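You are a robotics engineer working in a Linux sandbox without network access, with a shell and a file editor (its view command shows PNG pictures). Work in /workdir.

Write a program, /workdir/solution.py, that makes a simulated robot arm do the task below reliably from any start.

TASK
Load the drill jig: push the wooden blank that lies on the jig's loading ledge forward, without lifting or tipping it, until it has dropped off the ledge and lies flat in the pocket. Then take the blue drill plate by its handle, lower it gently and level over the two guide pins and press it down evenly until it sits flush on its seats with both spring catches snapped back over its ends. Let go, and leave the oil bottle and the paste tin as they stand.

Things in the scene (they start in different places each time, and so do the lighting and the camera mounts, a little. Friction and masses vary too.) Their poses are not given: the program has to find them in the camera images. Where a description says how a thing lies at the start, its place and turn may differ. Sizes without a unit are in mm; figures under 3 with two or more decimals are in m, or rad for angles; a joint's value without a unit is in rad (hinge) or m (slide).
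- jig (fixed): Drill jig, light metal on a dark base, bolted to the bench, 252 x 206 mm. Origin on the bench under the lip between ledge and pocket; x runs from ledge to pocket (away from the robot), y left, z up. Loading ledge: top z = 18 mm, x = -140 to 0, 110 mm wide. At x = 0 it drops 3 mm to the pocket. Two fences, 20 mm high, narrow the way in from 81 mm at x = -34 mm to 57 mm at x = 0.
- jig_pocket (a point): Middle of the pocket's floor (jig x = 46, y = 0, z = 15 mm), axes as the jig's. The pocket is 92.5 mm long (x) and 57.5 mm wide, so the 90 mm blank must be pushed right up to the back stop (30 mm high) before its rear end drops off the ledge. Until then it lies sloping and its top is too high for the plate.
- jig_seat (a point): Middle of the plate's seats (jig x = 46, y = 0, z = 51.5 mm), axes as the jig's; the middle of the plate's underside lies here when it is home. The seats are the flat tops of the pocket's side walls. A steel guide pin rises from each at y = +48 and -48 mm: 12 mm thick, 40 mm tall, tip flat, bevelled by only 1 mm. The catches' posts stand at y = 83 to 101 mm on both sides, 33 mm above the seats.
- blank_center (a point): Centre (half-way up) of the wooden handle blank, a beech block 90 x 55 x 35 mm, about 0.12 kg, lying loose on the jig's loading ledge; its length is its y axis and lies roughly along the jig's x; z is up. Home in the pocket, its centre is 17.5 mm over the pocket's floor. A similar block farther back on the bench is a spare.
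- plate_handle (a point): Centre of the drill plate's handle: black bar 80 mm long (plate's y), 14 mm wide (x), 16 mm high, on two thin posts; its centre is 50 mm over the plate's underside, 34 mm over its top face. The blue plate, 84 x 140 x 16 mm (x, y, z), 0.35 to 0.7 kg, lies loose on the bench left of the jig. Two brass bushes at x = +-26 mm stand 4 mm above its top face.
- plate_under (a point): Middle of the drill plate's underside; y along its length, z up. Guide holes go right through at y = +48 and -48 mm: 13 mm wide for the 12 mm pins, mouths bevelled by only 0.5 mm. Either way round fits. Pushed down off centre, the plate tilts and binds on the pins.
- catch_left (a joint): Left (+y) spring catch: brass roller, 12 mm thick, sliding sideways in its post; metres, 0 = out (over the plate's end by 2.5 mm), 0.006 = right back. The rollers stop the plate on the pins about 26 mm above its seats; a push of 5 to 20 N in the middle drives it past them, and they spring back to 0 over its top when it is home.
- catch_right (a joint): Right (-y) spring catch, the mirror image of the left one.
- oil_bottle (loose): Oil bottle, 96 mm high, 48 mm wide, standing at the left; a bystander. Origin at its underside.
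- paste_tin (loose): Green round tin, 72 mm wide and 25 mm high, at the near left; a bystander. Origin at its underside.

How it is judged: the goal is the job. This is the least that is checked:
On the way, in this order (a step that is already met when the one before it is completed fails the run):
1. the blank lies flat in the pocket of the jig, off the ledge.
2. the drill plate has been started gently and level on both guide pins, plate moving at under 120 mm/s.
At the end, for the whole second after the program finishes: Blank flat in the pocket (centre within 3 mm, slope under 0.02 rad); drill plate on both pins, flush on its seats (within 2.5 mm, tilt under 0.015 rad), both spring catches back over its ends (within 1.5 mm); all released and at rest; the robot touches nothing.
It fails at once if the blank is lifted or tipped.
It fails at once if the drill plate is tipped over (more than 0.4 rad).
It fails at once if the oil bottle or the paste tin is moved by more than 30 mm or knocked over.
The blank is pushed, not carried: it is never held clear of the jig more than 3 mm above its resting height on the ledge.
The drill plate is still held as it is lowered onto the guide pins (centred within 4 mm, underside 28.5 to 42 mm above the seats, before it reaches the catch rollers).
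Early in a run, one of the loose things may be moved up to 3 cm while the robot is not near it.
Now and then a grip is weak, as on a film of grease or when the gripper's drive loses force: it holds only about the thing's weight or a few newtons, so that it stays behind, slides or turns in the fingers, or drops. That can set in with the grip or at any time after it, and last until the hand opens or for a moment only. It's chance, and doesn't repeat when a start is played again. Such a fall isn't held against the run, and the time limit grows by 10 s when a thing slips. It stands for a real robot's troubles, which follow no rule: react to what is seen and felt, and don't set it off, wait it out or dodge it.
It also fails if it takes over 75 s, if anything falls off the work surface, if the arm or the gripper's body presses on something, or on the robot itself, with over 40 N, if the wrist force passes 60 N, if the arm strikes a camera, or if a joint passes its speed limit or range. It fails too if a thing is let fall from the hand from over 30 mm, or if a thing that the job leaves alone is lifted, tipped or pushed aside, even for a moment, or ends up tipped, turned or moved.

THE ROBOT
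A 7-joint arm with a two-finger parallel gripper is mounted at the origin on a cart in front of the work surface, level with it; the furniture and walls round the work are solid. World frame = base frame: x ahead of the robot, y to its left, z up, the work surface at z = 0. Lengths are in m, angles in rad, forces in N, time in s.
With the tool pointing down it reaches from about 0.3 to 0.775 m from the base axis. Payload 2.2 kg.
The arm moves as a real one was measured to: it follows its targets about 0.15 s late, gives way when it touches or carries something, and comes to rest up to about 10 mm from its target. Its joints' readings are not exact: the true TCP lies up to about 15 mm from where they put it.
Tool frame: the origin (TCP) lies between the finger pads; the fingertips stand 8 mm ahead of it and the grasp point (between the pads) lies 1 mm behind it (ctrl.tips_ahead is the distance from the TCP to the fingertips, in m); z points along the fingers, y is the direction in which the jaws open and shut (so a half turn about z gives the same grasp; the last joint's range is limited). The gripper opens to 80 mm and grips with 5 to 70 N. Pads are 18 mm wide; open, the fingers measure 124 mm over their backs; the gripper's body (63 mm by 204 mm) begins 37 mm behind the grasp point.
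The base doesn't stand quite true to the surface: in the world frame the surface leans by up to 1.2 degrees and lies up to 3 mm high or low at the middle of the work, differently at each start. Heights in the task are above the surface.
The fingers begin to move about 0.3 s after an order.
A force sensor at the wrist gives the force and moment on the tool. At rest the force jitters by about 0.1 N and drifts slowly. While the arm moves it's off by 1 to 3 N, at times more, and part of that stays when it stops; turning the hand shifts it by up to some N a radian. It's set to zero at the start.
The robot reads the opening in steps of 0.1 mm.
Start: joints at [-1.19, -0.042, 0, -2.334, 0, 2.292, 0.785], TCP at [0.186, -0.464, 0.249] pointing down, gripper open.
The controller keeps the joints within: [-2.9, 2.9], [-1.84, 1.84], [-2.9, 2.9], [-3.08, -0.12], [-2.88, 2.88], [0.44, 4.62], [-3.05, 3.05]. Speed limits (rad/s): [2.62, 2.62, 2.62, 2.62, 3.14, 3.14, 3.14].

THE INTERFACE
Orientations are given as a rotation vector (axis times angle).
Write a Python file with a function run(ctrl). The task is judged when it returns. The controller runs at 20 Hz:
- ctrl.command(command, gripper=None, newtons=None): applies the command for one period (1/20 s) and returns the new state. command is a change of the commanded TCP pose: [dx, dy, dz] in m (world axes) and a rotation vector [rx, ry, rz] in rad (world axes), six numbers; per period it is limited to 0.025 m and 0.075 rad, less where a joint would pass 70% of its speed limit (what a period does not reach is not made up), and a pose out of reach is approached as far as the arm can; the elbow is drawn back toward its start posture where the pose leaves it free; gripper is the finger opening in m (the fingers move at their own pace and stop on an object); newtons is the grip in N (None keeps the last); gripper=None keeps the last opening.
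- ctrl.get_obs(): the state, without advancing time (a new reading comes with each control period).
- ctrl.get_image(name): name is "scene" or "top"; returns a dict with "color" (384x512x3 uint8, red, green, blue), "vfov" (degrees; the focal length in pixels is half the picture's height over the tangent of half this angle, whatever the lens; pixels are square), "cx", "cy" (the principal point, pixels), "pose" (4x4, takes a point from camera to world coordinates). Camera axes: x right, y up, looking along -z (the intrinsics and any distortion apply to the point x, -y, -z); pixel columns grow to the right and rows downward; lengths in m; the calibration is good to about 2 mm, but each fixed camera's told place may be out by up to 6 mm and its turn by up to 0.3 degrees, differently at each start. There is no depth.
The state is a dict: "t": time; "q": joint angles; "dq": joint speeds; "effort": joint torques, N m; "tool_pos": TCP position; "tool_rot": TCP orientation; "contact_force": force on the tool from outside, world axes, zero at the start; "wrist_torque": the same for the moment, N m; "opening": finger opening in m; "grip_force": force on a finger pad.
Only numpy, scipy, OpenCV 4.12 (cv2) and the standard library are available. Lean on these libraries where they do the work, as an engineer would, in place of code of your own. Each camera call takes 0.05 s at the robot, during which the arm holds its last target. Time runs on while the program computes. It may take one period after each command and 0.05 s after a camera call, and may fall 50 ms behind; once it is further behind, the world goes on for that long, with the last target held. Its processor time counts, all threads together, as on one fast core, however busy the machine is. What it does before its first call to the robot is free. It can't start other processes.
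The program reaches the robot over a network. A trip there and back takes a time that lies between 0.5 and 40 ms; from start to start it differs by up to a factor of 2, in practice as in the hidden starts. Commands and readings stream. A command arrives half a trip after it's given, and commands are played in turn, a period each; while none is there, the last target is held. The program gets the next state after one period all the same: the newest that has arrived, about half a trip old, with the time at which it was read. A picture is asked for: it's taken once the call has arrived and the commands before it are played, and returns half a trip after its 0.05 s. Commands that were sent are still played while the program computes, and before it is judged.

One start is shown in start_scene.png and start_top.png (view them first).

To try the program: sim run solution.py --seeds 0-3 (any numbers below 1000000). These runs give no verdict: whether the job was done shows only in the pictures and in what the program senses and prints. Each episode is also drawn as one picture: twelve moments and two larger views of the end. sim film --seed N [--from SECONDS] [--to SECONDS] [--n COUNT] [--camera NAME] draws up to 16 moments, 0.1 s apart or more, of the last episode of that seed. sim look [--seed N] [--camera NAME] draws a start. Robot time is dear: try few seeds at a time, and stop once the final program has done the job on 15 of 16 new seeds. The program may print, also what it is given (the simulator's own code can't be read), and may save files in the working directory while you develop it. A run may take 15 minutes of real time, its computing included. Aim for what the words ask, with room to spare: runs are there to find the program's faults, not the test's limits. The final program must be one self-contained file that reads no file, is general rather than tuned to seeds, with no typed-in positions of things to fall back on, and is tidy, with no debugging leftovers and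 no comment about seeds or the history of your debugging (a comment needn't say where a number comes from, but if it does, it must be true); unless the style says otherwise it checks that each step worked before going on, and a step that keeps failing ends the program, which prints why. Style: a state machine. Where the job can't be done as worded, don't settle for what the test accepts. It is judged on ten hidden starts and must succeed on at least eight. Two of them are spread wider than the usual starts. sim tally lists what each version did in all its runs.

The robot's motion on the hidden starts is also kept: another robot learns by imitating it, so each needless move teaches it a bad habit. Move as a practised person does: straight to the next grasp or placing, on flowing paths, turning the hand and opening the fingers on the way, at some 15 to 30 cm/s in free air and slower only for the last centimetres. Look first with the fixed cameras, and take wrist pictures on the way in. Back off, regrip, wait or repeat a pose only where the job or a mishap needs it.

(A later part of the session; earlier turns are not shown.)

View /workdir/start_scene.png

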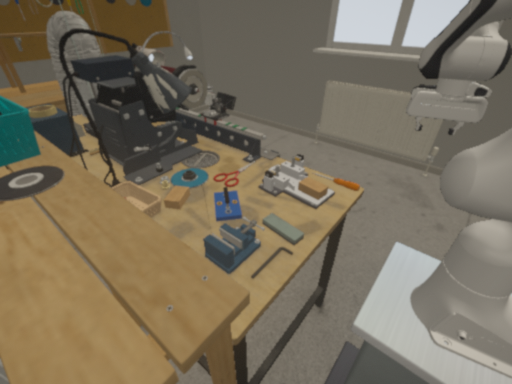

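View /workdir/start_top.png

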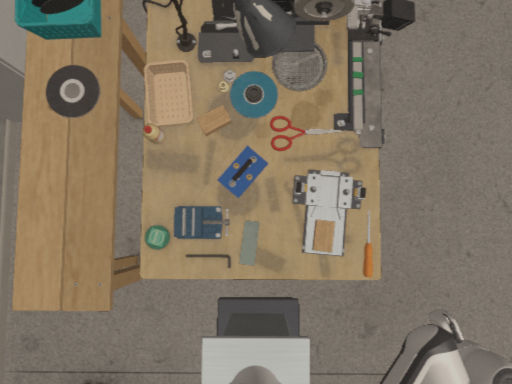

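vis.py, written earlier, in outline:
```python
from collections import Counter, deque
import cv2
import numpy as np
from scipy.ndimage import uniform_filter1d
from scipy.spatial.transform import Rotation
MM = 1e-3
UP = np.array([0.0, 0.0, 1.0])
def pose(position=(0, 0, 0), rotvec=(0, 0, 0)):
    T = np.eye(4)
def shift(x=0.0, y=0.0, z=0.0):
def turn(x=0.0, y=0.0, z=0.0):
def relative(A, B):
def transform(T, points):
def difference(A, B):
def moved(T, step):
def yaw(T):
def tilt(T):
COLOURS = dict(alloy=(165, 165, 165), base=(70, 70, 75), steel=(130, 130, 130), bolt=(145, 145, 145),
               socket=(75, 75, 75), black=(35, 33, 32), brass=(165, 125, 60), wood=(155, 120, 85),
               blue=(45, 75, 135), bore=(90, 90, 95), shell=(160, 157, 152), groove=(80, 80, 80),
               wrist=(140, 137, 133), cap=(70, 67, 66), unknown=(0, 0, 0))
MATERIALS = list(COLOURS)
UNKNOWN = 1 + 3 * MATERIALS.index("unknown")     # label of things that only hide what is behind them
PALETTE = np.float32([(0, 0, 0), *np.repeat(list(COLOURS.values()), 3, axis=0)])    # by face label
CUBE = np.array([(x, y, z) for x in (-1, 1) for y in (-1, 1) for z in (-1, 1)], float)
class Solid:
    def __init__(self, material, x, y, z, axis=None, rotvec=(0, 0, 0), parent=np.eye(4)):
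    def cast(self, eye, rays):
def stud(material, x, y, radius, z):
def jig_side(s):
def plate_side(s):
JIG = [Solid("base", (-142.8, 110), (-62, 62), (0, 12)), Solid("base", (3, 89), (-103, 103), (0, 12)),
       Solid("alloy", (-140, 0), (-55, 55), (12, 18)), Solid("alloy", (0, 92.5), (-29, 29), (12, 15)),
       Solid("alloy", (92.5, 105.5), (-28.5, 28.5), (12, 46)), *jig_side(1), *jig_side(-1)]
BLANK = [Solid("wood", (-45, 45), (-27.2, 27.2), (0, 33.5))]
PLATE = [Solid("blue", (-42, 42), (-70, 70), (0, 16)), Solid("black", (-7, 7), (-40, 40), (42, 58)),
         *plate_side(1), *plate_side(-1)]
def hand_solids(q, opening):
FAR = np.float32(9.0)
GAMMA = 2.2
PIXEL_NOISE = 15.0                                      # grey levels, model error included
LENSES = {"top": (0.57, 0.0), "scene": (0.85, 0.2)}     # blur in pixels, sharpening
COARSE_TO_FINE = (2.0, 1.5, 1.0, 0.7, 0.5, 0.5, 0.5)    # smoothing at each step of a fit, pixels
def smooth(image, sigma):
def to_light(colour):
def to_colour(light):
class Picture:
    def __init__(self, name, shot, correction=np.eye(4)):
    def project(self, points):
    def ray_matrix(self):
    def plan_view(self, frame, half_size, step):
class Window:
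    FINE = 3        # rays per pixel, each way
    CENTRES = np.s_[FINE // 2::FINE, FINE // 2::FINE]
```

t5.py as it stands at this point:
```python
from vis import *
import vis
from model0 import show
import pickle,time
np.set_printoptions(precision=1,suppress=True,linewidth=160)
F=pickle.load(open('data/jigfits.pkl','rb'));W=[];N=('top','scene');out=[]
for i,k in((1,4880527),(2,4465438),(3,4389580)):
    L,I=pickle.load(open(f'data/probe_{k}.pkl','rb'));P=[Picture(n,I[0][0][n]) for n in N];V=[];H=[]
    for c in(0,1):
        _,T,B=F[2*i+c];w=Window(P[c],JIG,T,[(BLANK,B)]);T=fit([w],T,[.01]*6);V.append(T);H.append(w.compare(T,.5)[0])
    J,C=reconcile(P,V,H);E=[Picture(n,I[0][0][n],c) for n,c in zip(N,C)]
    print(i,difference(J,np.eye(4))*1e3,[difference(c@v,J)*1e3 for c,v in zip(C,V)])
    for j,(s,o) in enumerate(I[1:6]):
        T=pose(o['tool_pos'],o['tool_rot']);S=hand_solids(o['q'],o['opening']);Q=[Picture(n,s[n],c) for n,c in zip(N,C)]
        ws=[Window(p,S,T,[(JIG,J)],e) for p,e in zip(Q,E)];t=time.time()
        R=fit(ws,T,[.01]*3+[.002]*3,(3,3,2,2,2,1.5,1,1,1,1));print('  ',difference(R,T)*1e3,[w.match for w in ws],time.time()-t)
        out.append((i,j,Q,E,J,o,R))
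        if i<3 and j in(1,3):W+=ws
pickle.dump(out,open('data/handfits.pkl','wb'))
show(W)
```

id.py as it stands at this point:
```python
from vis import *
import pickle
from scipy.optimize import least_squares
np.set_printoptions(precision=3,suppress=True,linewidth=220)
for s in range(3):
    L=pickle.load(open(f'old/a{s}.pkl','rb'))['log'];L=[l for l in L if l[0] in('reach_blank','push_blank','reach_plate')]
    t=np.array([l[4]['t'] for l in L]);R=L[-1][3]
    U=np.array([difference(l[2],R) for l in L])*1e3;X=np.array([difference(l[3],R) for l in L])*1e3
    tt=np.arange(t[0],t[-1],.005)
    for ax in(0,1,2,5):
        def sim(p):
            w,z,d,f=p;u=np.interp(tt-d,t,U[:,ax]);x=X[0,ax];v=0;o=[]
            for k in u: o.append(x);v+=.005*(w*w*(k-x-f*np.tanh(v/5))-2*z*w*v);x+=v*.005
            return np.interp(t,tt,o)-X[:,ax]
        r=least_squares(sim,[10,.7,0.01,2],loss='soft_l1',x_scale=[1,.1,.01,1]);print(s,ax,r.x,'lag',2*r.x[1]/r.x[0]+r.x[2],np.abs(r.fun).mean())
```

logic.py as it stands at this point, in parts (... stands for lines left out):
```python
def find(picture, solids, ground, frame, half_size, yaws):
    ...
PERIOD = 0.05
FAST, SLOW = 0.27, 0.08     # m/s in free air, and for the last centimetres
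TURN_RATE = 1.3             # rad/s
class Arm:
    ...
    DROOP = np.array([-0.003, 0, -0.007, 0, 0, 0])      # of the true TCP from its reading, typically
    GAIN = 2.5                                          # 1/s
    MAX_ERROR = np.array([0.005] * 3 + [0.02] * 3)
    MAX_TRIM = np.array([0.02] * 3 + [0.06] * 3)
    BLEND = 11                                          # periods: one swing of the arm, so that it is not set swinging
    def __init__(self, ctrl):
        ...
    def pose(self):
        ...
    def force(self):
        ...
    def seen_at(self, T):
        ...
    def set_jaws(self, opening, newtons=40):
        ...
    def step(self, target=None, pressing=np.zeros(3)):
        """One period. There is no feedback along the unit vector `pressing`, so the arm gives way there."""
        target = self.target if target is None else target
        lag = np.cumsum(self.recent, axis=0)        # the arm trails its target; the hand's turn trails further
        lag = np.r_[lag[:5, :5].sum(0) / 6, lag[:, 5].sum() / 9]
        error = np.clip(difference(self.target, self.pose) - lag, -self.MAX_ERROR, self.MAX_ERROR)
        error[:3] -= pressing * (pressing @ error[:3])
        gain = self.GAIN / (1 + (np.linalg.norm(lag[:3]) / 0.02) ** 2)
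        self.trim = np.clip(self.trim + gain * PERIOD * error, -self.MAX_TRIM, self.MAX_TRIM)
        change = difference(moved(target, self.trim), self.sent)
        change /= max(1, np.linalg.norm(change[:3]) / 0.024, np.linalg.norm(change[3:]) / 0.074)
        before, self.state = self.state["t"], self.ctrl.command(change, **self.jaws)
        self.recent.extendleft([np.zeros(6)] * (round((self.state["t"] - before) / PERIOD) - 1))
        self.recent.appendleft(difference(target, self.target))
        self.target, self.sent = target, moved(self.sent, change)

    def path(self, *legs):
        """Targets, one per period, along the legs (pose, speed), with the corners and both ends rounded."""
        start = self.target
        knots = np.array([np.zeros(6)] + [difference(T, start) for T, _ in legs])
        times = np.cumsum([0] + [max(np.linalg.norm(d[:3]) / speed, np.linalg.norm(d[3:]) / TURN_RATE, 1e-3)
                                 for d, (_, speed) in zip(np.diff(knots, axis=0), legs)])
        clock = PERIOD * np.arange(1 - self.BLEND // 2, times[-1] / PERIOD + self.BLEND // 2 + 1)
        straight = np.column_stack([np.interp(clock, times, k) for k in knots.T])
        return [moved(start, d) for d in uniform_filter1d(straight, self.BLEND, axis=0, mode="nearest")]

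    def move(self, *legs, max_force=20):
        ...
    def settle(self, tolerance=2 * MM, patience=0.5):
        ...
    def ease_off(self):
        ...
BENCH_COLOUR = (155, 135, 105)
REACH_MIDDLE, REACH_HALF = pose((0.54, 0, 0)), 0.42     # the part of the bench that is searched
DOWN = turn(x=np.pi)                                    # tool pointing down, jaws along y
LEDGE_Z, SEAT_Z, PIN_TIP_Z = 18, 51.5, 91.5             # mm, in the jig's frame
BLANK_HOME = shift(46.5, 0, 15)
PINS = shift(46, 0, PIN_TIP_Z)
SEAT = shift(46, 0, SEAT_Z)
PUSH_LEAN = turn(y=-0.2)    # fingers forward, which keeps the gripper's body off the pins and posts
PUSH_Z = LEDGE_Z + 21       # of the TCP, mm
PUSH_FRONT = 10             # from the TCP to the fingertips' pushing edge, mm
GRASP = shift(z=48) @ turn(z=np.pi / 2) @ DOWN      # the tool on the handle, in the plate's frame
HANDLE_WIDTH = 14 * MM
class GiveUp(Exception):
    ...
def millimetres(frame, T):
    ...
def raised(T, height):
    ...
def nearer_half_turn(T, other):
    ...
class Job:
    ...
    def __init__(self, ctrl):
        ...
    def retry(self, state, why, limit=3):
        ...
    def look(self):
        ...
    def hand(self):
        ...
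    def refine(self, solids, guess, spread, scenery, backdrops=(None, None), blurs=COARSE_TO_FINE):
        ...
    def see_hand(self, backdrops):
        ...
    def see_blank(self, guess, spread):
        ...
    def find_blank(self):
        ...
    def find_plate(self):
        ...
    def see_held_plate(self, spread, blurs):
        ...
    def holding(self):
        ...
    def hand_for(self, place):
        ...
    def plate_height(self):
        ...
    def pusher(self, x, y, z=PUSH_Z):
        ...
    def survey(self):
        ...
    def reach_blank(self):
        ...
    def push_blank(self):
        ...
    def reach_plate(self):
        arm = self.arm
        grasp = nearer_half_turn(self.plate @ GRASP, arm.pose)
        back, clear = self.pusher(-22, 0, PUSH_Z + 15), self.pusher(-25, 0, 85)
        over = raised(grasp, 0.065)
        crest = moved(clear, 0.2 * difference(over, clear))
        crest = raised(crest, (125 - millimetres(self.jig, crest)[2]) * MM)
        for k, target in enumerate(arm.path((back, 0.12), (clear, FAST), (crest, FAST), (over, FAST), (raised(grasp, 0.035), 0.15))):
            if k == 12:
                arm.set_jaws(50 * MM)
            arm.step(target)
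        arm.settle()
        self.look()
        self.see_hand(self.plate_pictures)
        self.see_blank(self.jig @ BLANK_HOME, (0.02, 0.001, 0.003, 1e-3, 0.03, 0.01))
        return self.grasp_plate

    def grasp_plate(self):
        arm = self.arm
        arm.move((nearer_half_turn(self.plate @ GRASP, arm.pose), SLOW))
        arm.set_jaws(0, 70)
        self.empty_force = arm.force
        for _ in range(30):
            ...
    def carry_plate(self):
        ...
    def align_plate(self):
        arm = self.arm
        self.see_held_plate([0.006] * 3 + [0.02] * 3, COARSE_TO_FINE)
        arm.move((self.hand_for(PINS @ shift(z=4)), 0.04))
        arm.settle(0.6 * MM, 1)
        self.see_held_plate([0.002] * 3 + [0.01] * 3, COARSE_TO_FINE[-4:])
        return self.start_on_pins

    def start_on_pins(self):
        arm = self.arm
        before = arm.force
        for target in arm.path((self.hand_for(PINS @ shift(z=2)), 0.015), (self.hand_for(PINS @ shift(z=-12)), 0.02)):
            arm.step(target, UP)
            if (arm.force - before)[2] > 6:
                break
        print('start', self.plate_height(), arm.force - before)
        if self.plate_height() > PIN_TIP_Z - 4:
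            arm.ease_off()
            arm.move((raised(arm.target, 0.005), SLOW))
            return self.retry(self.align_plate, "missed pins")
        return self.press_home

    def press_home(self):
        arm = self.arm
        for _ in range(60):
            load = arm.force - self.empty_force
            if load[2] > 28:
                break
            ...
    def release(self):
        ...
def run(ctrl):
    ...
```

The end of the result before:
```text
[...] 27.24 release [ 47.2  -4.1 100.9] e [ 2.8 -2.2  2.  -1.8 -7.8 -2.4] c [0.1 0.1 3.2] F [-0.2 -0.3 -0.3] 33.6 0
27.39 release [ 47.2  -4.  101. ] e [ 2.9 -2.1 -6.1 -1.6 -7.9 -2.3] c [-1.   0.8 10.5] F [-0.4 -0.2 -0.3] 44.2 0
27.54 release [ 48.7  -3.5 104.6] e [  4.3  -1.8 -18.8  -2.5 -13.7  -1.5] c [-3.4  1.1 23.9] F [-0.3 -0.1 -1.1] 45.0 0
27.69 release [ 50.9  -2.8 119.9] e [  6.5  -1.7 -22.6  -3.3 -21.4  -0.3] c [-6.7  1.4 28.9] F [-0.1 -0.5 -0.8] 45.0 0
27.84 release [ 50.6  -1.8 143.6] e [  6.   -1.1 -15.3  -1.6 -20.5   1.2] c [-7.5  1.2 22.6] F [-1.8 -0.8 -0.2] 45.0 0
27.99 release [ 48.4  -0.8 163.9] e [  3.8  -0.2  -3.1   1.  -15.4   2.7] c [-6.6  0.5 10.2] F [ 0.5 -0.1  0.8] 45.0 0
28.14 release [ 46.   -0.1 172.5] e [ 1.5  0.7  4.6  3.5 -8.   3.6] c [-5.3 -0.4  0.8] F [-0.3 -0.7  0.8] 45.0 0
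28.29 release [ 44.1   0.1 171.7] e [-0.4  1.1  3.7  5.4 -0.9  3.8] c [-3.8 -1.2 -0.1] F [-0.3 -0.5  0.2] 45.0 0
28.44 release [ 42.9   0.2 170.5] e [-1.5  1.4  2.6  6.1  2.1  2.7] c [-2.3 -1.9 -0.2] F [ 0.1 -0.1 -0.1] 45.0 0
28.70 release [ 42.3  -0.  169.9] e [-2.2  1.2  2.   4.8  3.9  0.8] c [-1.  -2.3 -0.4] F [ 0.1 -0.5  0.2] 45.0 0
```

```bash
cd /workdir; for i in 0 1 2 3; do cp data/r$i.pkl old/c$i.pkl; done; cat > kin.py <<'E'
from vis import *
LINKS = [turn(x=twist * np.pi / 2) @ shift(a, 0, d) for a, d, twist in
         ((0, 333, 0), (0, 0, -1), (0, 316, 1), (82.5, 0, 1), (-82.5, 384, -1), (0, 0, 1), (88, 210.4, 1))]
def frames(q):
    T=np.eye(4);F=[]
    for L,a in zip(LINKS,q):T=T@L@turn(z=a);F.append(T)
    return np.array(F)
def jac(q):
    F=frames(q);z=F[:,:3,2];return np.vstack([np.cross(z,F[-1,:3,3]-F[:,:3,3]).T,z.T])
MS=[2.93,2.94,2.24,2.62,2.33,1.82,1.4];CM=[(0,-.02,-.04),(0,-.07,.01),(.04,0,-.03),(-.046,.063,0),(0,.03,-.097),(.06,-.04,-.01),(0,0,-.1)]
def mass(q):
    F=frames(q);z=F[:,:3,2];M=np.zeros((7,7))
    for i in range(7):
        c=transform(F[i],np.array(CM[i]));Jv=np.cross(z,c-F[:,:3,3]);Jw=z.copy();Jv[i+1:]=0;Jw[i+1:]=0
        M+=MS[i]*Jv@Jv.T+[.02,.03,.02,.03,.03,.005,.004][i]*Jw@Jw.T
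    return M
E
cat > id2.py <<'E'
from kin import *
import pickle,glob
from scipy.optimize import least_squares
np.set_printoptions(precision=3,suppress=True,linewidth=220)
def prep(L):
    t=np.array([o['t'] for _,o in L]);q=np.array([o['q'] for _,o in L]);v=np.array([o['dq'] for _,o in L])
    E=np.array([difference(C,pose(o['tool_pos'],o['tool_rot'])) for C,o in L]);F=np.array([np.r_[o['contact_force'],0,0,0] for _,o in L])
    dC=np.array([np.zeros(6)]+[difference(b[0],a[0]) for a,b in zip(L,L[1:])])
    ok=(np.abs(np.gradient(t)-.05)<.01)&(np.abs(v).max(1)<.5)
    return dict(t=t,q=q,v=v,a=np.gradient(v,t,axis=0),E=E,dC=dC,J=np.array([jac(k) for k in q]),M=np.array([mass(k) for k in q]),ok=ok)
for s,k in((1,4880527),(2,4465438),(3,4389580)):
    L=pickle.load(open(f'data/probe_{k}.pkl','rb'))[0][:385]
    L2=[(moved(l[2],np.array([.003,0,.007,0,0,0])),l[4]) for l in pickle.load(open(f'old/c{s}.pkl','rb'))['log'] if l[0] in('reach_blank','push_blank','reach_plate','grasp_plate')]
    D=[prep(L),prep(L2)];D[1]['ok']&=np.array([np.linalg.norm(o['contact_force'])<2 for _,o in L2])
    print(difference(frames(L[50][1]['q'])[-1],pose(L[50][1]['tool_pos'],L[50][1]['tool_rot'])))
    Kq0=np.array([40,30,50,25,35,25,10.]);Kx0=np.array([750]*3+[15]*3);Dq0=np.array([4,6,5,5,3,2,1.]);Dx0=np.array([37]*3+[2]*3)
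    def res(p,kx=None):
        f=p[:7];q0=np.exp(p[7]);R=[]
        for d in D:
            S=[np.zeros(7)]
            for dq in np.diff(d['q'],axis=0):S.append(np.clip(S[-1]+dq/q0,-1,1))
            J=d['J'];JT=J.transpose(0,2,1);K=np.diag(Kq0)+JT*(Kx0*np.repeat(p[8:10],3))@J;Dm=np.diag(Dq0*p[10:17])+JT*(Dx0*p[17])@J
            tau=np.array(S)*f+p[21:28]+(Dm@d['v'][...,None])[...,0]+((d['M']*p[18]+p[19]*np.eye(7))@d['a'][...,None])[...,0]
            e=(J@np.linalg.solve(K,tau[...,None]))[...,0]+p[20]*d['dC']
            R.append(((e-d['E'])*[1e3,1e3,1e3,200,200,100])[d['ok']])
        return np.r_[np.vstack(R).ravel(),p[21:28]*3]
    p0=np.r_[[.5]*7,np.log(3e-4),1,1,[1]*7,1,1,.1,.3,[0]*7]
    r=least_squares(res,p0,loss='soft_l1',f_scale=.5);print(r.x[:7],np.exp(r.x[7]),r.x[8:10],r.x[10:18],r.x[18:21],r.x[21:],'\n',r.fun[:-7].reshape(-1,6).std(0))
E
export OMP_NUM_THREADS=1 OPENBLAS_NUM_THREADS=1; python3 id2.py
```

```text
[-0.    -0.     0.001  0.108  0.007 -0.778]
[ 0.366  0.769 -0.113  0.303  0.457  0.815  0.168] 7.85657764663547e-05 [0.421 0.265] [1.292 0.808 1.793 1.017 1.558 0.833 1.22  0.221] [ 0.471 -0.028  1.718] [ 0.776 -0.329 -0.9    0.217  0.407  0.056 -0.107] 
 [1.47  0.799 1.212 0.814 1.042 0.626]
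[-0.    -0.     0.001  0.108  0.007 -0.778]
[0.315 0.692 0.131 0.297 0.364 0.843 0.157] 7.831906875354853e-05 [0.378 0.182] [1.082 0.778 1.419 0.987 1.555 0.632 1.102 0.156] [ 0.359 -0.031  1.817] [ 0.717 -0.298 -0.638  0.24   0.481  0.093 -0.115] 
 [1.523 0.787 1.184 0.936 1.028 0.638]
[-0.    -0.     0.001  0.108  0.007 -0.778]
[ 0.305  0.681 -0.119  0.289  0.432  0.819  0.158] 7.34288588913822e-05 [0.371 0.168] [1.319 0.8   1.744 1.019 1.444 0.772 1.146 0.133] [ 0.375 -0.038  1.81 ] [ 0.74  -0.306 -0.851  0.222  0.398  0.058 -0.1  ] 
 [1.433 0.748 1.219 0.9   0.915 0.628]
```

```bash
cd /workdir; cat > pl.py <<'E'
from kin import *
import pickle,sys
L=[l for l in pickle.load(open(sys.argv[1],'rb'))['log'] if float(sys.argv[2])<l[4]['t']<float(sys.argv[3])]
t=np.array([l[4]['t'] for l in L]);q=np.array([l[4]['q'] for l in L]);e=np.array([np.linalg.pinv(jac(l[4]['q']))@difference(l[2],l[3]) for l in L]);v=np.gradient(q,t,axis=0)
F=np.array([l[4]['contact_force'] for l in L])
im=np.full((1760,1900,3),255,'u1');X=(t-t[0])/np.ptp(t)*1899
def ln(k,y,c):cv2.polylines(im,[np.int32(np.c_[X,110+220*k-np.clip(y,-108,108)])],0,c,1,16)
for k in range(7):
    for g in(-80,-40,0,40,80):ln(k,X*0+g,(220,)*3 if g else (0,0,0))
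    ln(k,e[:,k]*4000,(255,0,0));ln(k,v[:,k]*4000,(0,0,255));cv2.putText(im,f'j{k+1}',(5,220*k+20),0,.6,0)
for j,c in enumerate(((0,0,255),(0,160,0),(255,0,0))):ln(7,F[:,j]*10,c)
cv2.imwrite('z.png',im)
E
python3 pl.py old/c1.pkl 2 31
```

View /workdir/z.png

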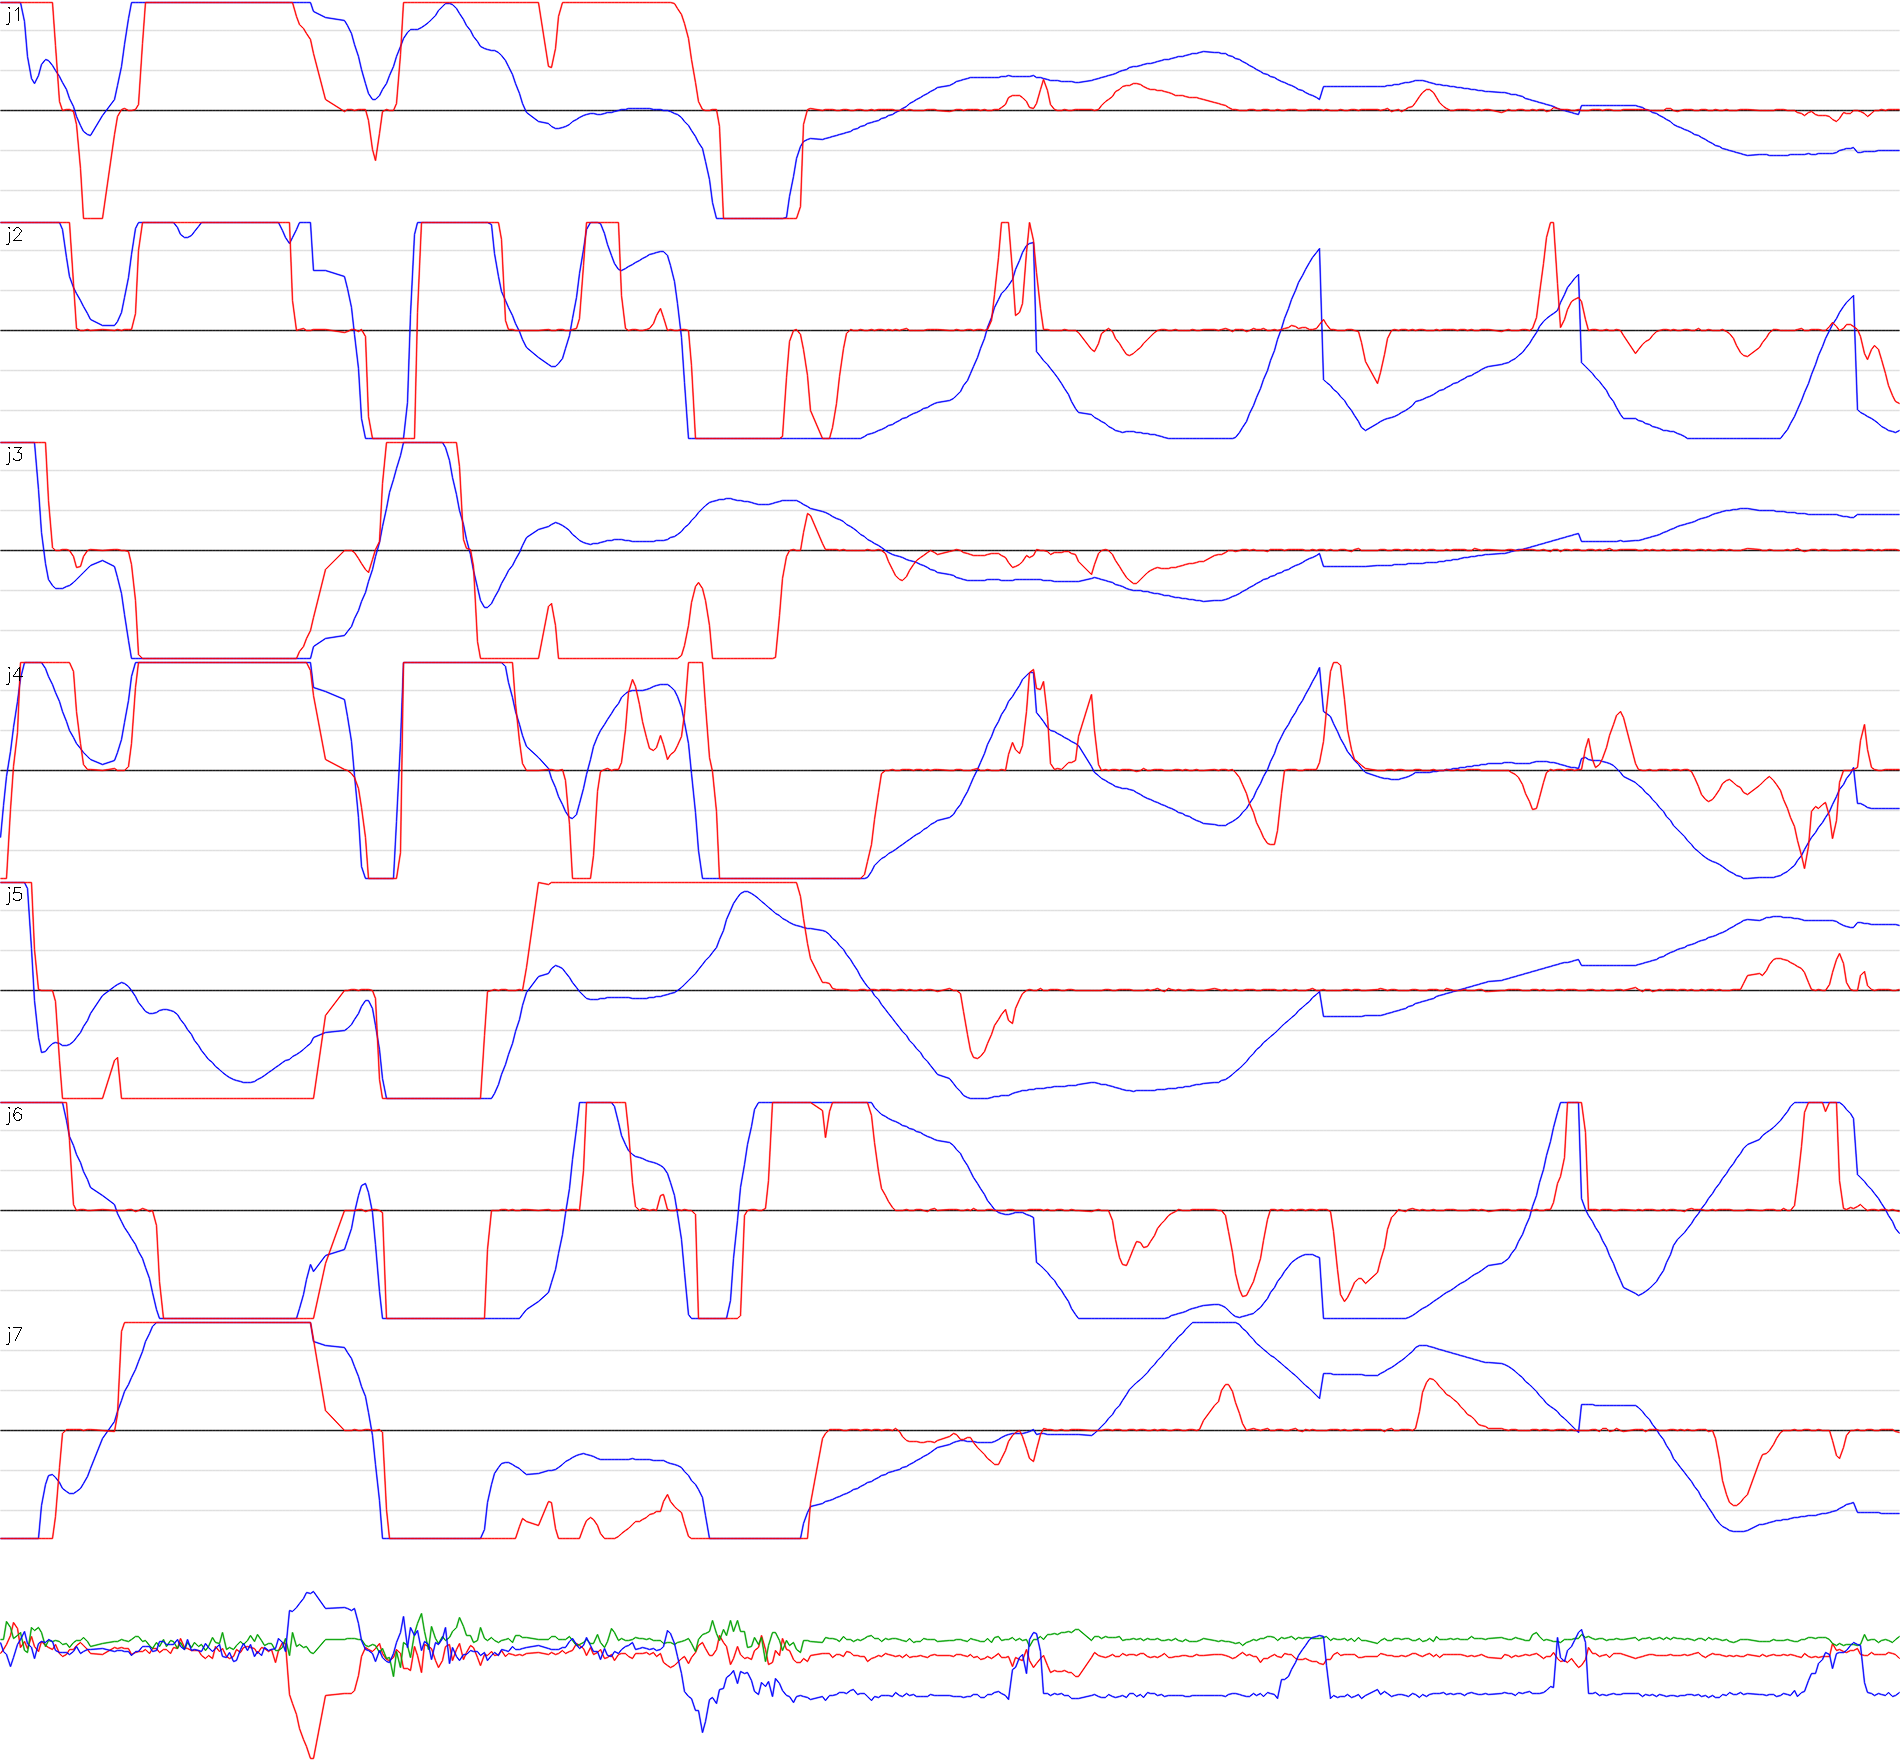

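```bash
cd /workdir; cat > id3.py <<'E'
from kin import *
import pickle
from scipy.optimize import least_squares
np.set_printoptions(precision=2,suppress=True,linewidth=220)
Kq=np.array([40,30,50,25,35,25,10.]);Dq=np.array([4,6,5,5,3,2,1.])
for s in(0,3,2,1):
    L=pickle.load(open(f'old/c{s}.pkl','rb'))['log']
    t=np.array([l[4]['t'] for l in L]);q=np.array([l[4]['q'] for l in L]);v=np.array([l[4]['dq'] for l in L]);J=np.array([jac(k) for k in q]);M=np.array([mass(k) for k in q])
    E=np.array([difference(l[2],l[3]) for l in L]);dC=np.array([np.zeros(6)]+[difference(b[2],a[2]) for a,b in zip(L,L[1:])]);F=np.array([np.r_[l[4]['contact_force'],0,0,0] for l in L])
    a=np.gradient(v,t,axis=0);Ji=np.linalg.pinv(J);mv=lambda A,x:(A@x[...,None])[...,0];JT=J.transpose(0,2,1)
    ok=(np.abs(v)>.005)&(np.abs(v).max(1)<.4)[:,None]&(np.abs(np.gradient(t)-.05)<.01)[:,None]
    def tau(p):
        e=E-p[0]*dC
        return Kq*p[1]*mv(Ji,e)+mv(JT,np.repeat(p[2:4],3)*e+F-np.repeat([37,2],3)*p[4]*mv(J,v))-Dq*p[5]*v-p[6]*mv(M,a)-p[7]*a
    r=least_squares(lambda p:np.r_[(tau(p)-p[8:15]*np.sign(v)-p[15:22])[ok],(p[1]-1)*300],[.8,1,750,15,1,1,1,.1]+[.5]*7+[0]*7,loss='soft_l1',f_scale=.2,x_scale='jac');p=r.x
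    print(p[:8],p[8:15],p[15:],np.abs(r.fun).mean())
im=np.full((1540,1900,3),255,'u1');X=(t-t[0])/np.ptp(t)*1899
def ln(k,y,c):cv2.polylines(im,[np.int32(np.c_[X,110+220*k-np.clip(y,-108,108)])],0,c,1,16)
for k in range(7):
    for g in(-80,-40,0,40,80):ln(k,X*0+g,(220,)*3 if g else (0,0,0))
    ln(k,tau(p)[:,k]*40,(255,0,0));ln(k,np.gradient(q,t,axis=0)[:,k]*4000,(0,0,255))
cv2.imwrite('z.png',im)
E
python3 id3.py
```

View /workdir/z.png

```text
[  1.53   1.   577.58   1.76   0.55   1.17   0.33   0.13] [0.36 1.23 0.88 0.63 0.44 0.77 0.21] [ 0.21 -0.6  -1.03  0.29  0.18  0.36 -0.06] 0.3453097910926969
[  1.79   1.   585.31  -0.11   0.42   1.23   0.29   0.02] [ 0.57  0.94  0.51  0.88 -0.    0.6   0.06] [ 0.01 -0.17 -0.17 -0.08 -0.12  0.07  0.01] 0.4248450282143295
[  1.48   1.   536.1    3.7    0.58   1.     0.55   0.08] [0.72 1.02 0.54 0.78 0.42 0.8  0.12] [ 0.53 -0.35 -0.82  0.31  0.36  0.3  -0.01] 0.3157678506154287
[  1.78   1.   555.96   0.23   0.23   1.33   0.47   0.  ] [0.7  0.76 0.18 0.82 0.17 0.57 0.09] [ 0.41 -0.39  0.01 -0.12 -0.12  0.01  0.04] 0.43567386374531103
```

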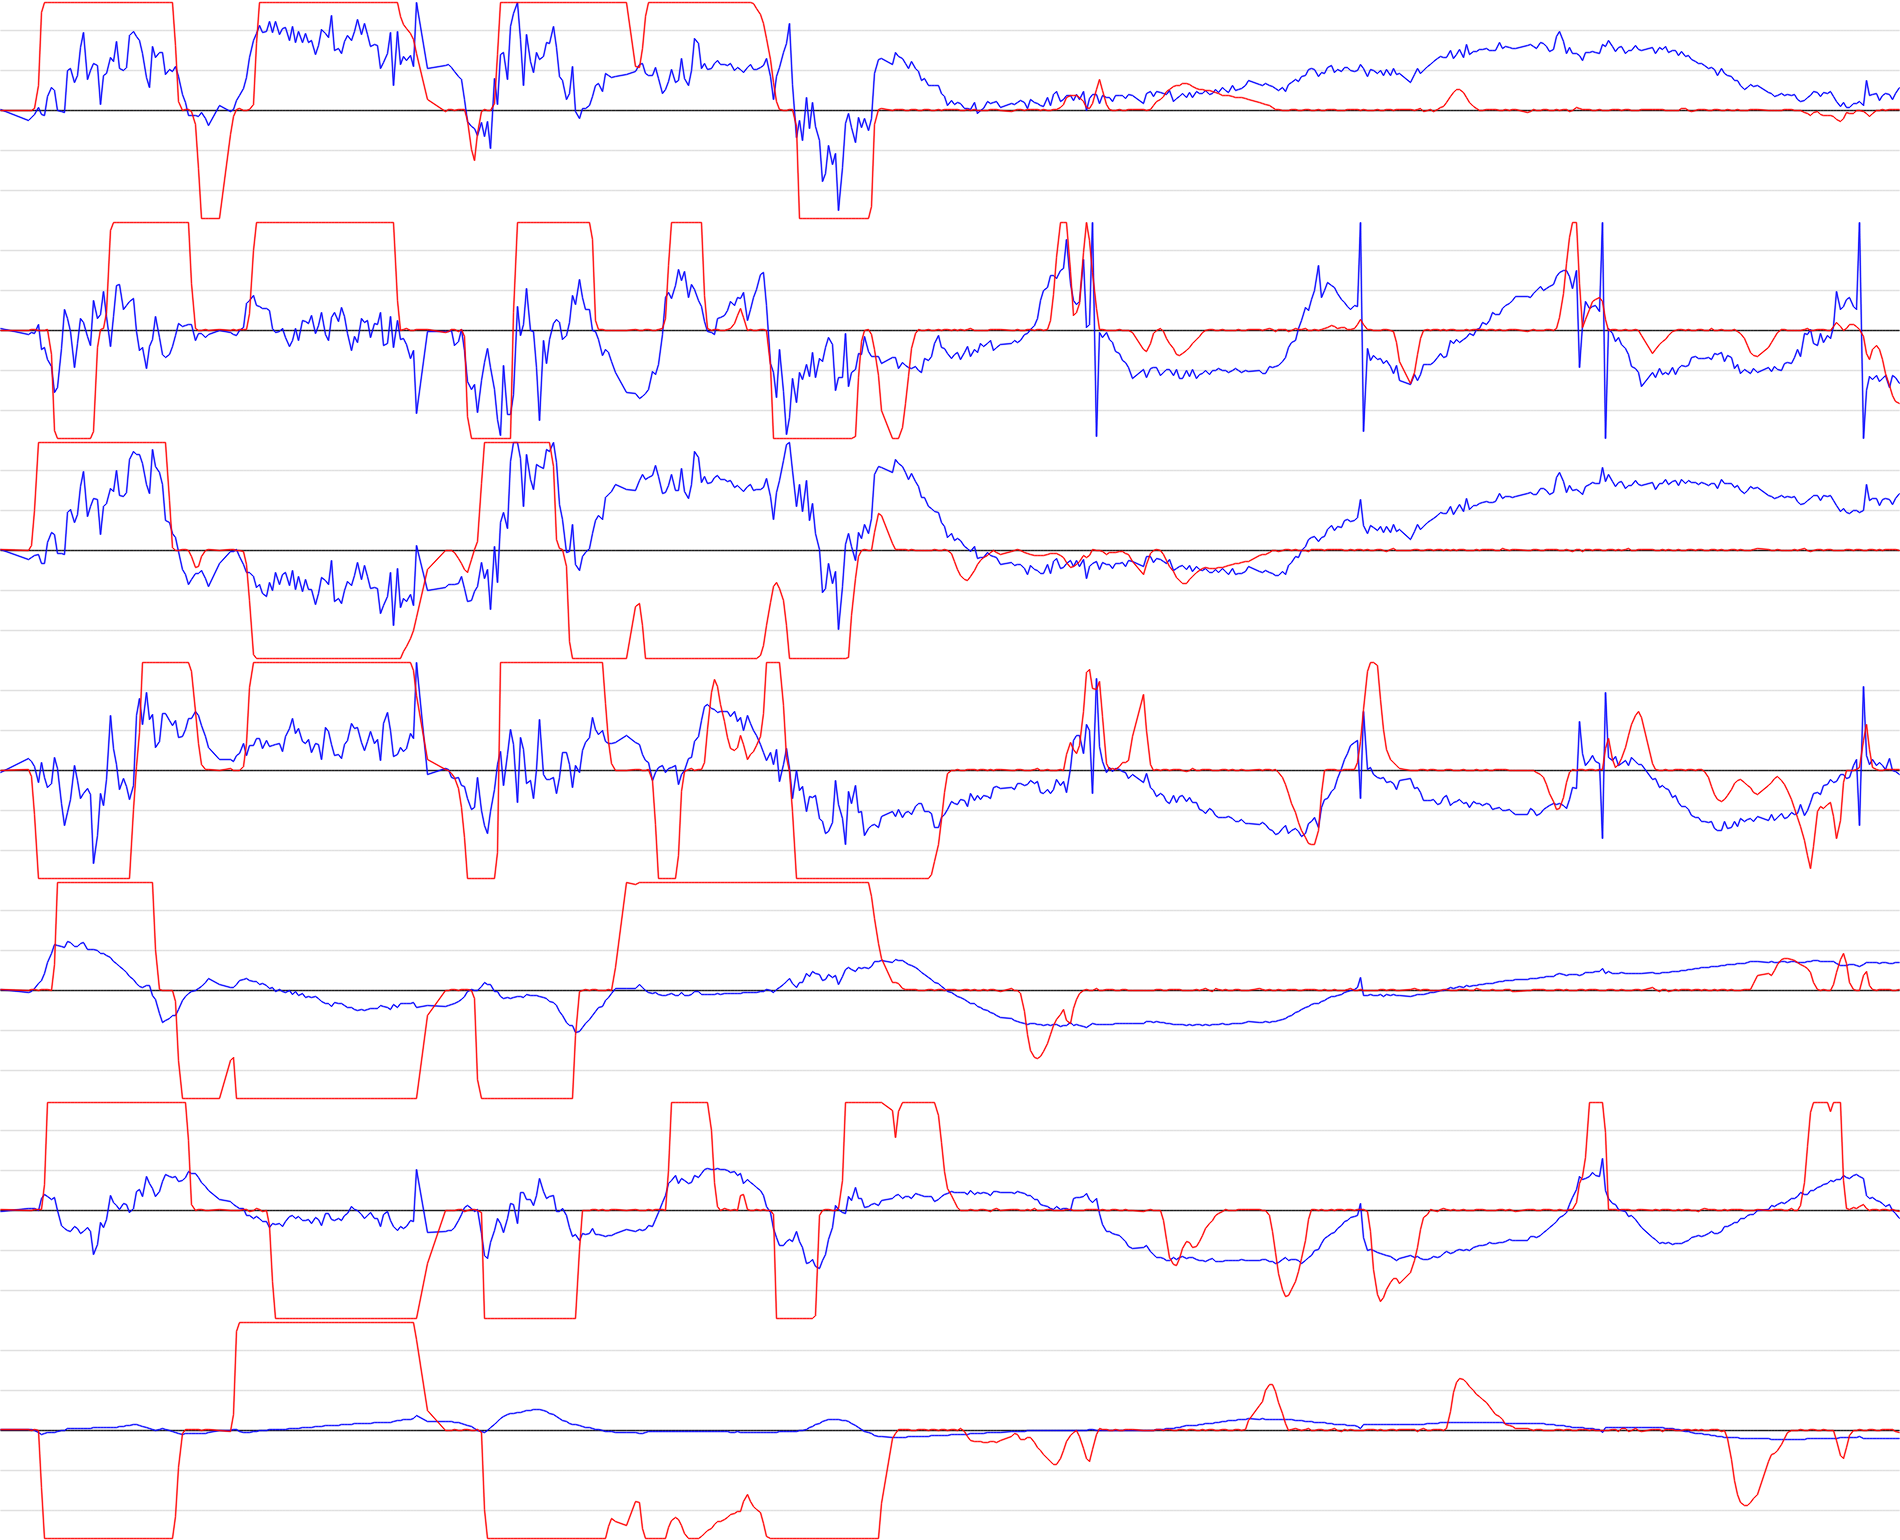

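```bash
cd /workdir; cat > armsim.py <<'E'
from kin import *
Q0=np.array([-1.19,-.042,0,-2.334,0,2.292,.785])
Kq=np.array([40,30,50,25,35,25,10.]);Dq=np.array([4,6,5,5,3,2,1.]);DT=.0125
fk=lambda q:frames(q)[-1]@turn(z=-np.pi/4)
mv=lambda A,x:(A@x[...,None])[...,0]
def ik(q,T,k=.05):
    J=jac(q);q=q+k*(np.eye(7)-np.linalg.pinv(J)@J)@(Q0-q)
    for _ in range(2):q=q+np.linalg.pinv(jac(q))@difference(T,fk(q))
    return q
# p: f7 b7 Kx Kr off Dx Dq7 M arm delay Kqs
P0=np.r_[.5,1,.55,.8,.4,.8,.15,[0]*7,.7,1,.5,1,[1]*7,1,.1,.3,1]
def stepsim(P,q,v,qc,J,M,z,F):
    Jo=np.repeat(J[None],len(P),0);Jo[:,:3]-=P[:,16,None,None]*.1*np.cross(J[3:].T,z).T;JT=Jo.transpose(0,2,1)
    K=np.diag(Kq)*P[:,28,None,None]+JT*np.repeat(P[:,14:16]*[1000,15],3,1)[:,None]@Jo
    D=np.eye(7)*(Dq*P[:,18:25])[:,None]+JT*(P[:,17,None]*np.repeat([37,2],3))[:,None]@Jo
    Mm=M*P[:,25,None,None]+np.eye(7)*np.abs(P[:,26,None,None]);A=Mm+DT*D
    b=mv(Mm,v)+DT*(mv(K,qc-q)+J[:3].T@F-P[:,7:14]);v=v.copy();f=DT*P[:,:7]
    for it in range(6):
        for j in range(7):
            r=b[:,j]-(A[:,j]*v).sum(1)+A[:,j,j]*v[:,j];v[:,j]=np.sign(r)*np.maximum(np.abs(r)-f[:,j],0)/A[:,j,j]
        if it in(1,3):
            m=v!=0;v=np.linalg.solve(A*(m[:,None]&m[...,None])+np.eye(7)*~m[:,None],((b-f*np.sign(v))*m)[...,None])[...,0]
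    return q+DT*v,v
def ident(s):
    import pickle
    L=pickle.load(open(f'old/c{s}.pkl','rb'))['log'];L=[l for l in L if l[0] not in('press_home','release')]
    t=np.array([l[4]['t'] for l in L]);q=np.array([l[4]['q'] for l in L]);v=np.array([l[4]['dq'] for l in L]);F=np.array([l[4]['contact_force'] for l in L])
    best=[]
    for k in(0,.005,.01,.02,.05,.1,.2):
        qc=[Q0]
        for a,b in zip(L,L[1:]):qc.append(ik(qc[-1],moved(fk(qc[-1]),difference(b[2],a[2])),k))
        best.append((np.abs(np.array(qc)[:-3]-q[3:])[:,2].mean(),k,np.array(qc)))
    e,k,qc=min(best)
    held=np.array([l[4]['grip_force']>30 for l in L]);W=np.median(F[held,2]);Fm=np.outer(held,[0,0,W])
    con=np.convolve(np.array([l[0] in('push_blank','start_on_pins','grasp_plate') for l in L])&(np.linalg.norm(F-Fm,axis=1)>2)|np.r_[np.diff(held),0].astype(bool),np.ones(9))[1:len(L)+1]>0
    J=np.array([jac(k) for k in q]);M=[mass(k) for k in q];Z=[fk(k)[:3,2] for k in q]
    def sim(P):
        x=np.tile(q[0],(len(P),1));w=x*0;R=[]
        for i in range(1,len(t)):
            n=round((t[i]-t[i-1])/DT)
            for k in range(n):
                tt=t[i]-(n-k)*DT-P[:,27]*.1
                u=qc[max(i-3,0)]+sum(np.clip((tt-t[m])/.05+1,0,1)[:,None]*(qc[m]-qc[m-1]) for m in range(max(i-2,1),i+1))
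                x,w=stepsim(P,x,w,u,J[i],M[i],Z[i],Fm[i])
            if con[i]:x=x*0+q[i];w=w*0+v[i]
            R.append((x-q[i])@J[i].T*[1e3,1e3,1e3,200,200,100])
        return np.hstack(R)
    p=P0.copy();sd=np.r_[[.3]*14,.3,.5,.5,.5,[.3]*7,.3,.1,.3,.1]/3
    for it in range(14):
        R=sim(np.vstack([p,p+.02*np.eye(len(p))]));r=R[0];Jm=(R[1:]-r)/.02;w=1/np.sqrt(1+r*r/.25)
        p=p-.8*np.linalg.solve((Jm*w)@Jm.T+np.diag(sd**-2),(Jm*w)@r+(p-P0)/sd**2)
    print(s,e,k,p[:7],p[7:14],p[14:18],p[18:25],p[25:],'\n  ',r.reshape(-1,6).std(0));return p
if __name__=='__main__':
    import multiprocessing as mp
    np.set_printoptions(precision=2,suppress=True,linewidth=220)
    np.save('data/armP.npy',mp.Pool(4).map(ident,range(4)))
E
export OMP_NUM_THREADS=1 OPENBLAS_NUM_THREADS=1; time python3 armsim.py
```

```text
0 0.038264241559924604 0.005 [0.56 1.33 0.26 0.66 0.92 0.77 0.3 ] [-0.09 -0.5  -0.25  0.37 -0.08  0.14 -0.06] [0.63 0.91 1.06 0.99] [1.2  0.87 1.09 1.03 1.13 1.04 1.08] [0.87 0.06 0.67 0.86] 
   [0.45 0.86 0.62 0.65 0.24 0.53]
3 0.120678905832648 0 [0.79 1.59 0.56 0.98 0.69 0.77 0.19] [-0.32 -0.15 -0.33  0.06  0.13 -0.21 -0.22] [0.97 1.42 1.38 1.47] [1.2  0.91 1.21 1.29 1.14 1.1  0.95] [1.23 0.03 0.7  0.82] 
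   [0.53 1.08 1.29 0.77 0.54 0.53]
2 0.021100373314713494 0.005 [0.62 1.32 0.47 0.6  0.68 0.73 0.27] [ 0.03 -0.76 -0.48  0.46  0.12  0.18 -0.03] [0.61 0.9  1.09 1.03] [1.16 0.89 1.1  1.06 1.14 1.08 1.07] [0.91 0.07 0.61 0.85] 
   [0.37 0.56 0.4  0.45 0.13 0.31]

real	0m22.656s
user	1m12.173s
sys	0m0.258s
```

```bash
cd /workdir; cat > arm.py <<'E'


# ---------------------------------------------------------------- motion

PERIOD = 0.05
FAST, SLOW = 0.27, 0.08     # m/s in free air, and for the last centimetres
TURN_RATE = 1.25            # rad/s
LINKS = [turn(x=twist * np.pi / 2) @ shift(a, 0, d) for a, d, twist in
         ((0, 333, 0), (0, 0, -1), (0, 316, 1), (82.5, 0, 1), (-82.5, 384, -1), (0, 0, 1), (88, 210.4, 1))]


def jacobian(q, behind_tcp=0.0):
    """Of the point on the tool's axis that lies so many mm behind the TCP."""
    frames = np.array(list(accumulate((link @ turn(z=angle) for link, angle in zip(LINKS, q)), np.matmul)))
    axes, point = frames[:, :3, 2], (frames[-1] @ shift(z=-behind_tcp))[:3, 3]
    return np.vstack([np.cross(axes, point - frames[:, :3, 3]).T, axes.T])


class Arm:
    """Follows target poses with a soft arm whose joints stick.

    The command leads the target by the deflection that friction, damping and load will cause;
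    a slow integrator takes up the rest.
    """

    # An approximate model of the servo: springs and dampers at the joints and at the flange.
    JOINT_SPRINGS, JOINT_DAMPERS = np.diag([40, 30, 50, 25, 35, 25, 10]), np.diag([5.5, 6.2, 6.4, 6.1, 4, 2.5, 1.25])
    FLANGE_SPRINGS, FLANGE_DAMPERS = np.diag([750] * 3 + [15] * 3), np.diag([43] * 3 + [2.3] * 3)
    FRICTION = np.array([0.7, 1.55, 0.45, 0.75, 0.9, 0.9, 0.33])    # N m
    DROOP = np.array([-0.003, 0, -0.007, 0, 0, 0])                  # of the true TCP from its reading, typically

    SHARE, BY_MOTION, BY_ERROR, LEAK, GAIN, DEAD = 0.8, 1000, 100, 0.0, 2.0, 0.0
    MAX_ERROR = np.array([0.005] * 3 + [0.02] * 3)
    MAX_TRIM = np.array([0.02] * 3 + [0.06] * 3)
    BLEND = 11      # periods over which speed changes: one swing of the arm, so that it is not set swinging

    def __init__(self, ctrl):
        self.ctrl = ctrl
        self.state = ctrl.get_obs()
        self.offset = self.DROOP        # from the joints' reading to where the cameras see the hand
        self.target = self.sent = self.pose
        self.recent = deque([np.zeros(6)] * 5, maxlen=5)    # the target's last steps, newest first
        self.sliding = np.zeros(7)      # which way each joint is being helped over its friction, -1 to 1
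        self.trim = np.zeros(6)
        self.load = 0.0                 # N
        self.jaws = {}

    @property
    def pose(self):
        return moved(pose(self.state["tool_pos"], self.state["tool_rot"]), self.offset)

    @property
    def force(self):
        return np.asarray(self.state["contact_force"])

    def seen_at(self, position):
        """Take this as the hand's present position, without moving it."""
        change = np.r_[position - self.pose[:3, 3], 0, 0, 0]
        self.offset = self.offset + change
        self.target, self.sent = moved(self.target, change), moved(self.sent, change)

    def set_jaws(self, opening, newtons=70):
        self.jaws = dict(gripper=opening, newtons=newtons)

    def step(self, target=None, pressing=None):
        """One period. There is no feedback along the unit vector `pressing`, so the arm gives way there."""
        target = self.target if target is None else target
        advance = difference(target, self.target)
        lag = np.cumsum(self.recent, axis=0).sum(0) / (len(self.recent) + 1)
        error = difference(self.target, self.pose) - lag
        if pressing is not None:
            error[:3] -= pressing * (pressing @ error[:3])
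        error = np.clip(error, -self.MAX_ERROR, self.MAX_ERROR)
        gain = self.GAIN / (1 + (np.linalg.norm(lag[:3]) / 0.02) ** 2)
        self.trim = np.clip(self.trim + gain * PERIOD * error, -self.MAX_TRIM, self.MAX_TRIM)

        change = difference(moved(target, self.trim + self.lead(advance, error)), self.sent)
        change /= max(1, np.linalg.norm(change[:3]) / 0.024, np.linalg.norm(change[3:]) / 0.074)
        before, self.state = self.state["t"], self.ctrl.command(change, **self.jaws)
        self.recent.extendleft([np.zeros(6)] * (round((self.state["t"] - before) / PERIOD) - 1) + [advance])
        self.target, self.sent = target, moved(self.sent, change)

    def lead(self, advance, error):
        """How far the command must lie beyond the target, for all axes to follow it with the same short lag."""
        tool, flange = jacobian(self.state["q"]), jacobian(self.state["q"], 103.4)
        to_joints = np.linalg.pinv(tool)
        self.sliding = np.clip((1 - self.LEAK) * self.sliding + np.clip(to_joints @ (self.BY_MOTION * advance + self.BY_ERROR * error), -0.7, 0.7), -1, 1)
        springs = self.JOINT_SPRINGS + flange.T @ self.FLANGE_SPRINGS @ flange
        dampers = self.JOINT_DAMPERS + flange.T @ self.FLANGE_DAMPERS @ flange
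        velocity = advance / PERIOD
        torque = self.SHARE * self.FRICTION * self.sliding + dampers @ to_joints @ velocity + tool[2] * self.load
        return tool @ np.linalg.solve(springs, torque) - 0.07 * velocity

    def path(self, *legs):
        """Targets, one per period, along the legs (pose, speed), with the corners and both ends rounded."""
        start = self.target
        knots = np.array([np.zeros(6)] + [difference(T, start) for T, _ in legs])
        times = np.cumsum([0] + [max(np.linalg.norm(d[:3]) / speed, np.linalg.norm(d[3:]) / TURN_RATE, 1e-3)
                                 for d, (_, speed) in zip(np.diff(knots, axis=0), legs)])
        clock = PERIOD * np.arange(1 - self.BLEND // 2, times[-1] / PERIOD + self.BLEND // 2 + 1)
        straight = np.column_stack([np.interp(clock, times, k) for k in knots.T])
        return [moved(start, d) for d in uniform_filter1d(straight, self.BLEND, axis=0, mode="nearest")]
E
cat > tune.py <<'E'
from armsim import *
from itertools import accumulate
exec(open('arm.py').read())
PI=np.load('data/armP.npy')[[0,2]].mean(0)
class Mock:
    def __init__(s,T,rng):
        s.P=PI.copy();s.P[:7]*=rng.uniform(.75,1.25,7);s.P[7:14]+=rng.normal(0,.1,7)*s.P[:7];s.P[27]=rng.uniform(.45,.9);q=np.array([0,.5,.1,-2,0,2.5,.785-yaw(T)])
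        for _ in range(4):q=ik(q,T,0)
        s.q=q[None];s.v=s.q*0;s.c=[q]*4;s.t=0;s.F=np.zeros(3)
    def get_obs(s):
        T=fk(s.q[0]);return dict(t=s.t,q=s.q[0],tool_pos=T[:3,3],tool_rot=Rotation.from_matrix(T[:3,:3]).as_rotvec(),contact_force=s.F)
    def command(s,d,**k):
        s.c=s.c[1:]+[ik(s.c[-1],moved(fk(s.c[-1]),d),.005)];q=s.q[0];J,M,z=jac(q),mass(q),fk(q)[:3,2]
        for k in range(4):
            x=3-((4-k)*DT+s.P[27]*.1)/.05;i=int(x);s.q,s.v=stepsim(s.P[None],s.q,s.v,s.c[i]+(x-i)*(s.c[i+1]-s.c[i]),J,M,z,s.F)
        s.t+=.05;return s.get_obs()
def trial(a,verbose=False):
    seed,par=a;rng=np.random.default_rng(seed)
    for k,v in par.items():setattr(Arm,k,v)
    y=rng.choice([-1.57,1.57]);G=pose((rng.uniform(.58,.65),rng.uniform(-.22,-.07),.14),(0,0,y))@turn(x=np.pi)
    up=lambda T,h:moved(T,np.r_[0,0,h,0,0,0]);m=Mock(moved(G,np.r_[.03,.2,.03,0,0,rng.normal(0,.3)]),rng);m.F=np.r_[0,0,-rng.uniform(3.5,7)];A=Arm(m);A.load=6
    def st(T=None):
        A.step(T)
        if verbose:print('%.2f'%m.t,difference(A.pose@shift(z=48),G@shift(z=48))*1e3,A.sliding)
    for T in A.path((up(G,.022),FAST),(up(G,.011),SLOW)):st(T)
    for _ in range(3):st()
    for _ in range(3):m.command(np.zeros(6))
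    st();G=moved(G,rng.normal(0,1,6)*[.002,.002,.0015,.006,.006,.008]);t0=m.t;E=[]
    for T in A.path((up(G,.005),.02),(up(G,-.012),.011)):
        st(T);h=A.pose[2,3]-G[2,3]
        if h<.001:E.append(max(np.linalg.norm(difference(A.pose@shift(s,0,48),G@shift(s,0,48))[:2]) for s in(48,-48)))
        if h<-.001:break
    return np.mean(E)*1e3,m.t-t0
if __name__=='__main__':
    import multiprocessing as mp,sys
    np.set_printoptions(precision=2,suppress=True,linewidth=220)
    base=dict(SHARE=.8,BY_MOTION=1000,BY_ERROR=100,LEAK=0,GAIN=2)
    with mp.Pool(4) as P:
        for ch in eval(sys.argv[1]):
            r=np.array(P.map(trial,[(s,{**base,**ch}) for s in range(48)]));print(ch,r.mean(0),np.percentile(r[:,0],[90,100]),flush=True)
E
export OMP_NUM_THREADS=1 OPENBLAS_NUM_THREADS=1; time python3 tune.py "[dict(SHARE=0),{},dict(SHARE=.6),dict(SHARE=1),dict(BY_ERROR=30),dict(BY_ERROR=250),dict(BY_MOTION=300),dict(BY_MOTION=3000),dict(LEAK=.1),dict(LEAK=.3),dict(LEAK=.3,BY_ERROR=250),dict(GAIN=1),dict(GAIN=3)]"
```

```text
{'SHARE': 0} [1.04 1.29] [2.07 2.89]
{} [0.63 1.29] [0.94 1.33]
{'SHARE': 0.6} [0.51 1.29] [0.84 1.3 ]
{'SHARE': 1} [0.83 1.29] [1.36 1.68]
{'BY_ERROR': 30} [0.66 1.29] [1.2  2.06]
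{'BY_ERROR': 250} [0.78 1.28] [1.18 1.44]
{'BY_MOTION': 300} [0.84 1.27] [1.26 1.62]
{'BY_MOTION': 3000} [0.55 1.29] [0.9  1.74]
{'LEAK': 0.1} [0.61 1.29] [0.99 1.75]
{'LEAK': 0.3} [0.66 1.29] [0.94 1.55]
{'LEAK': 0.3, 'BY_ERROR': 250} [0.83 1.28] [1.21 1.51]
{'GAIN': 1} [0.62 1.28] [0.94 1.13]
{'GAIN': 3} [0.82 1.29] [1.31 1.65]

real	0m37.199s
user	2m23.725s
sys	0m0.133s
```

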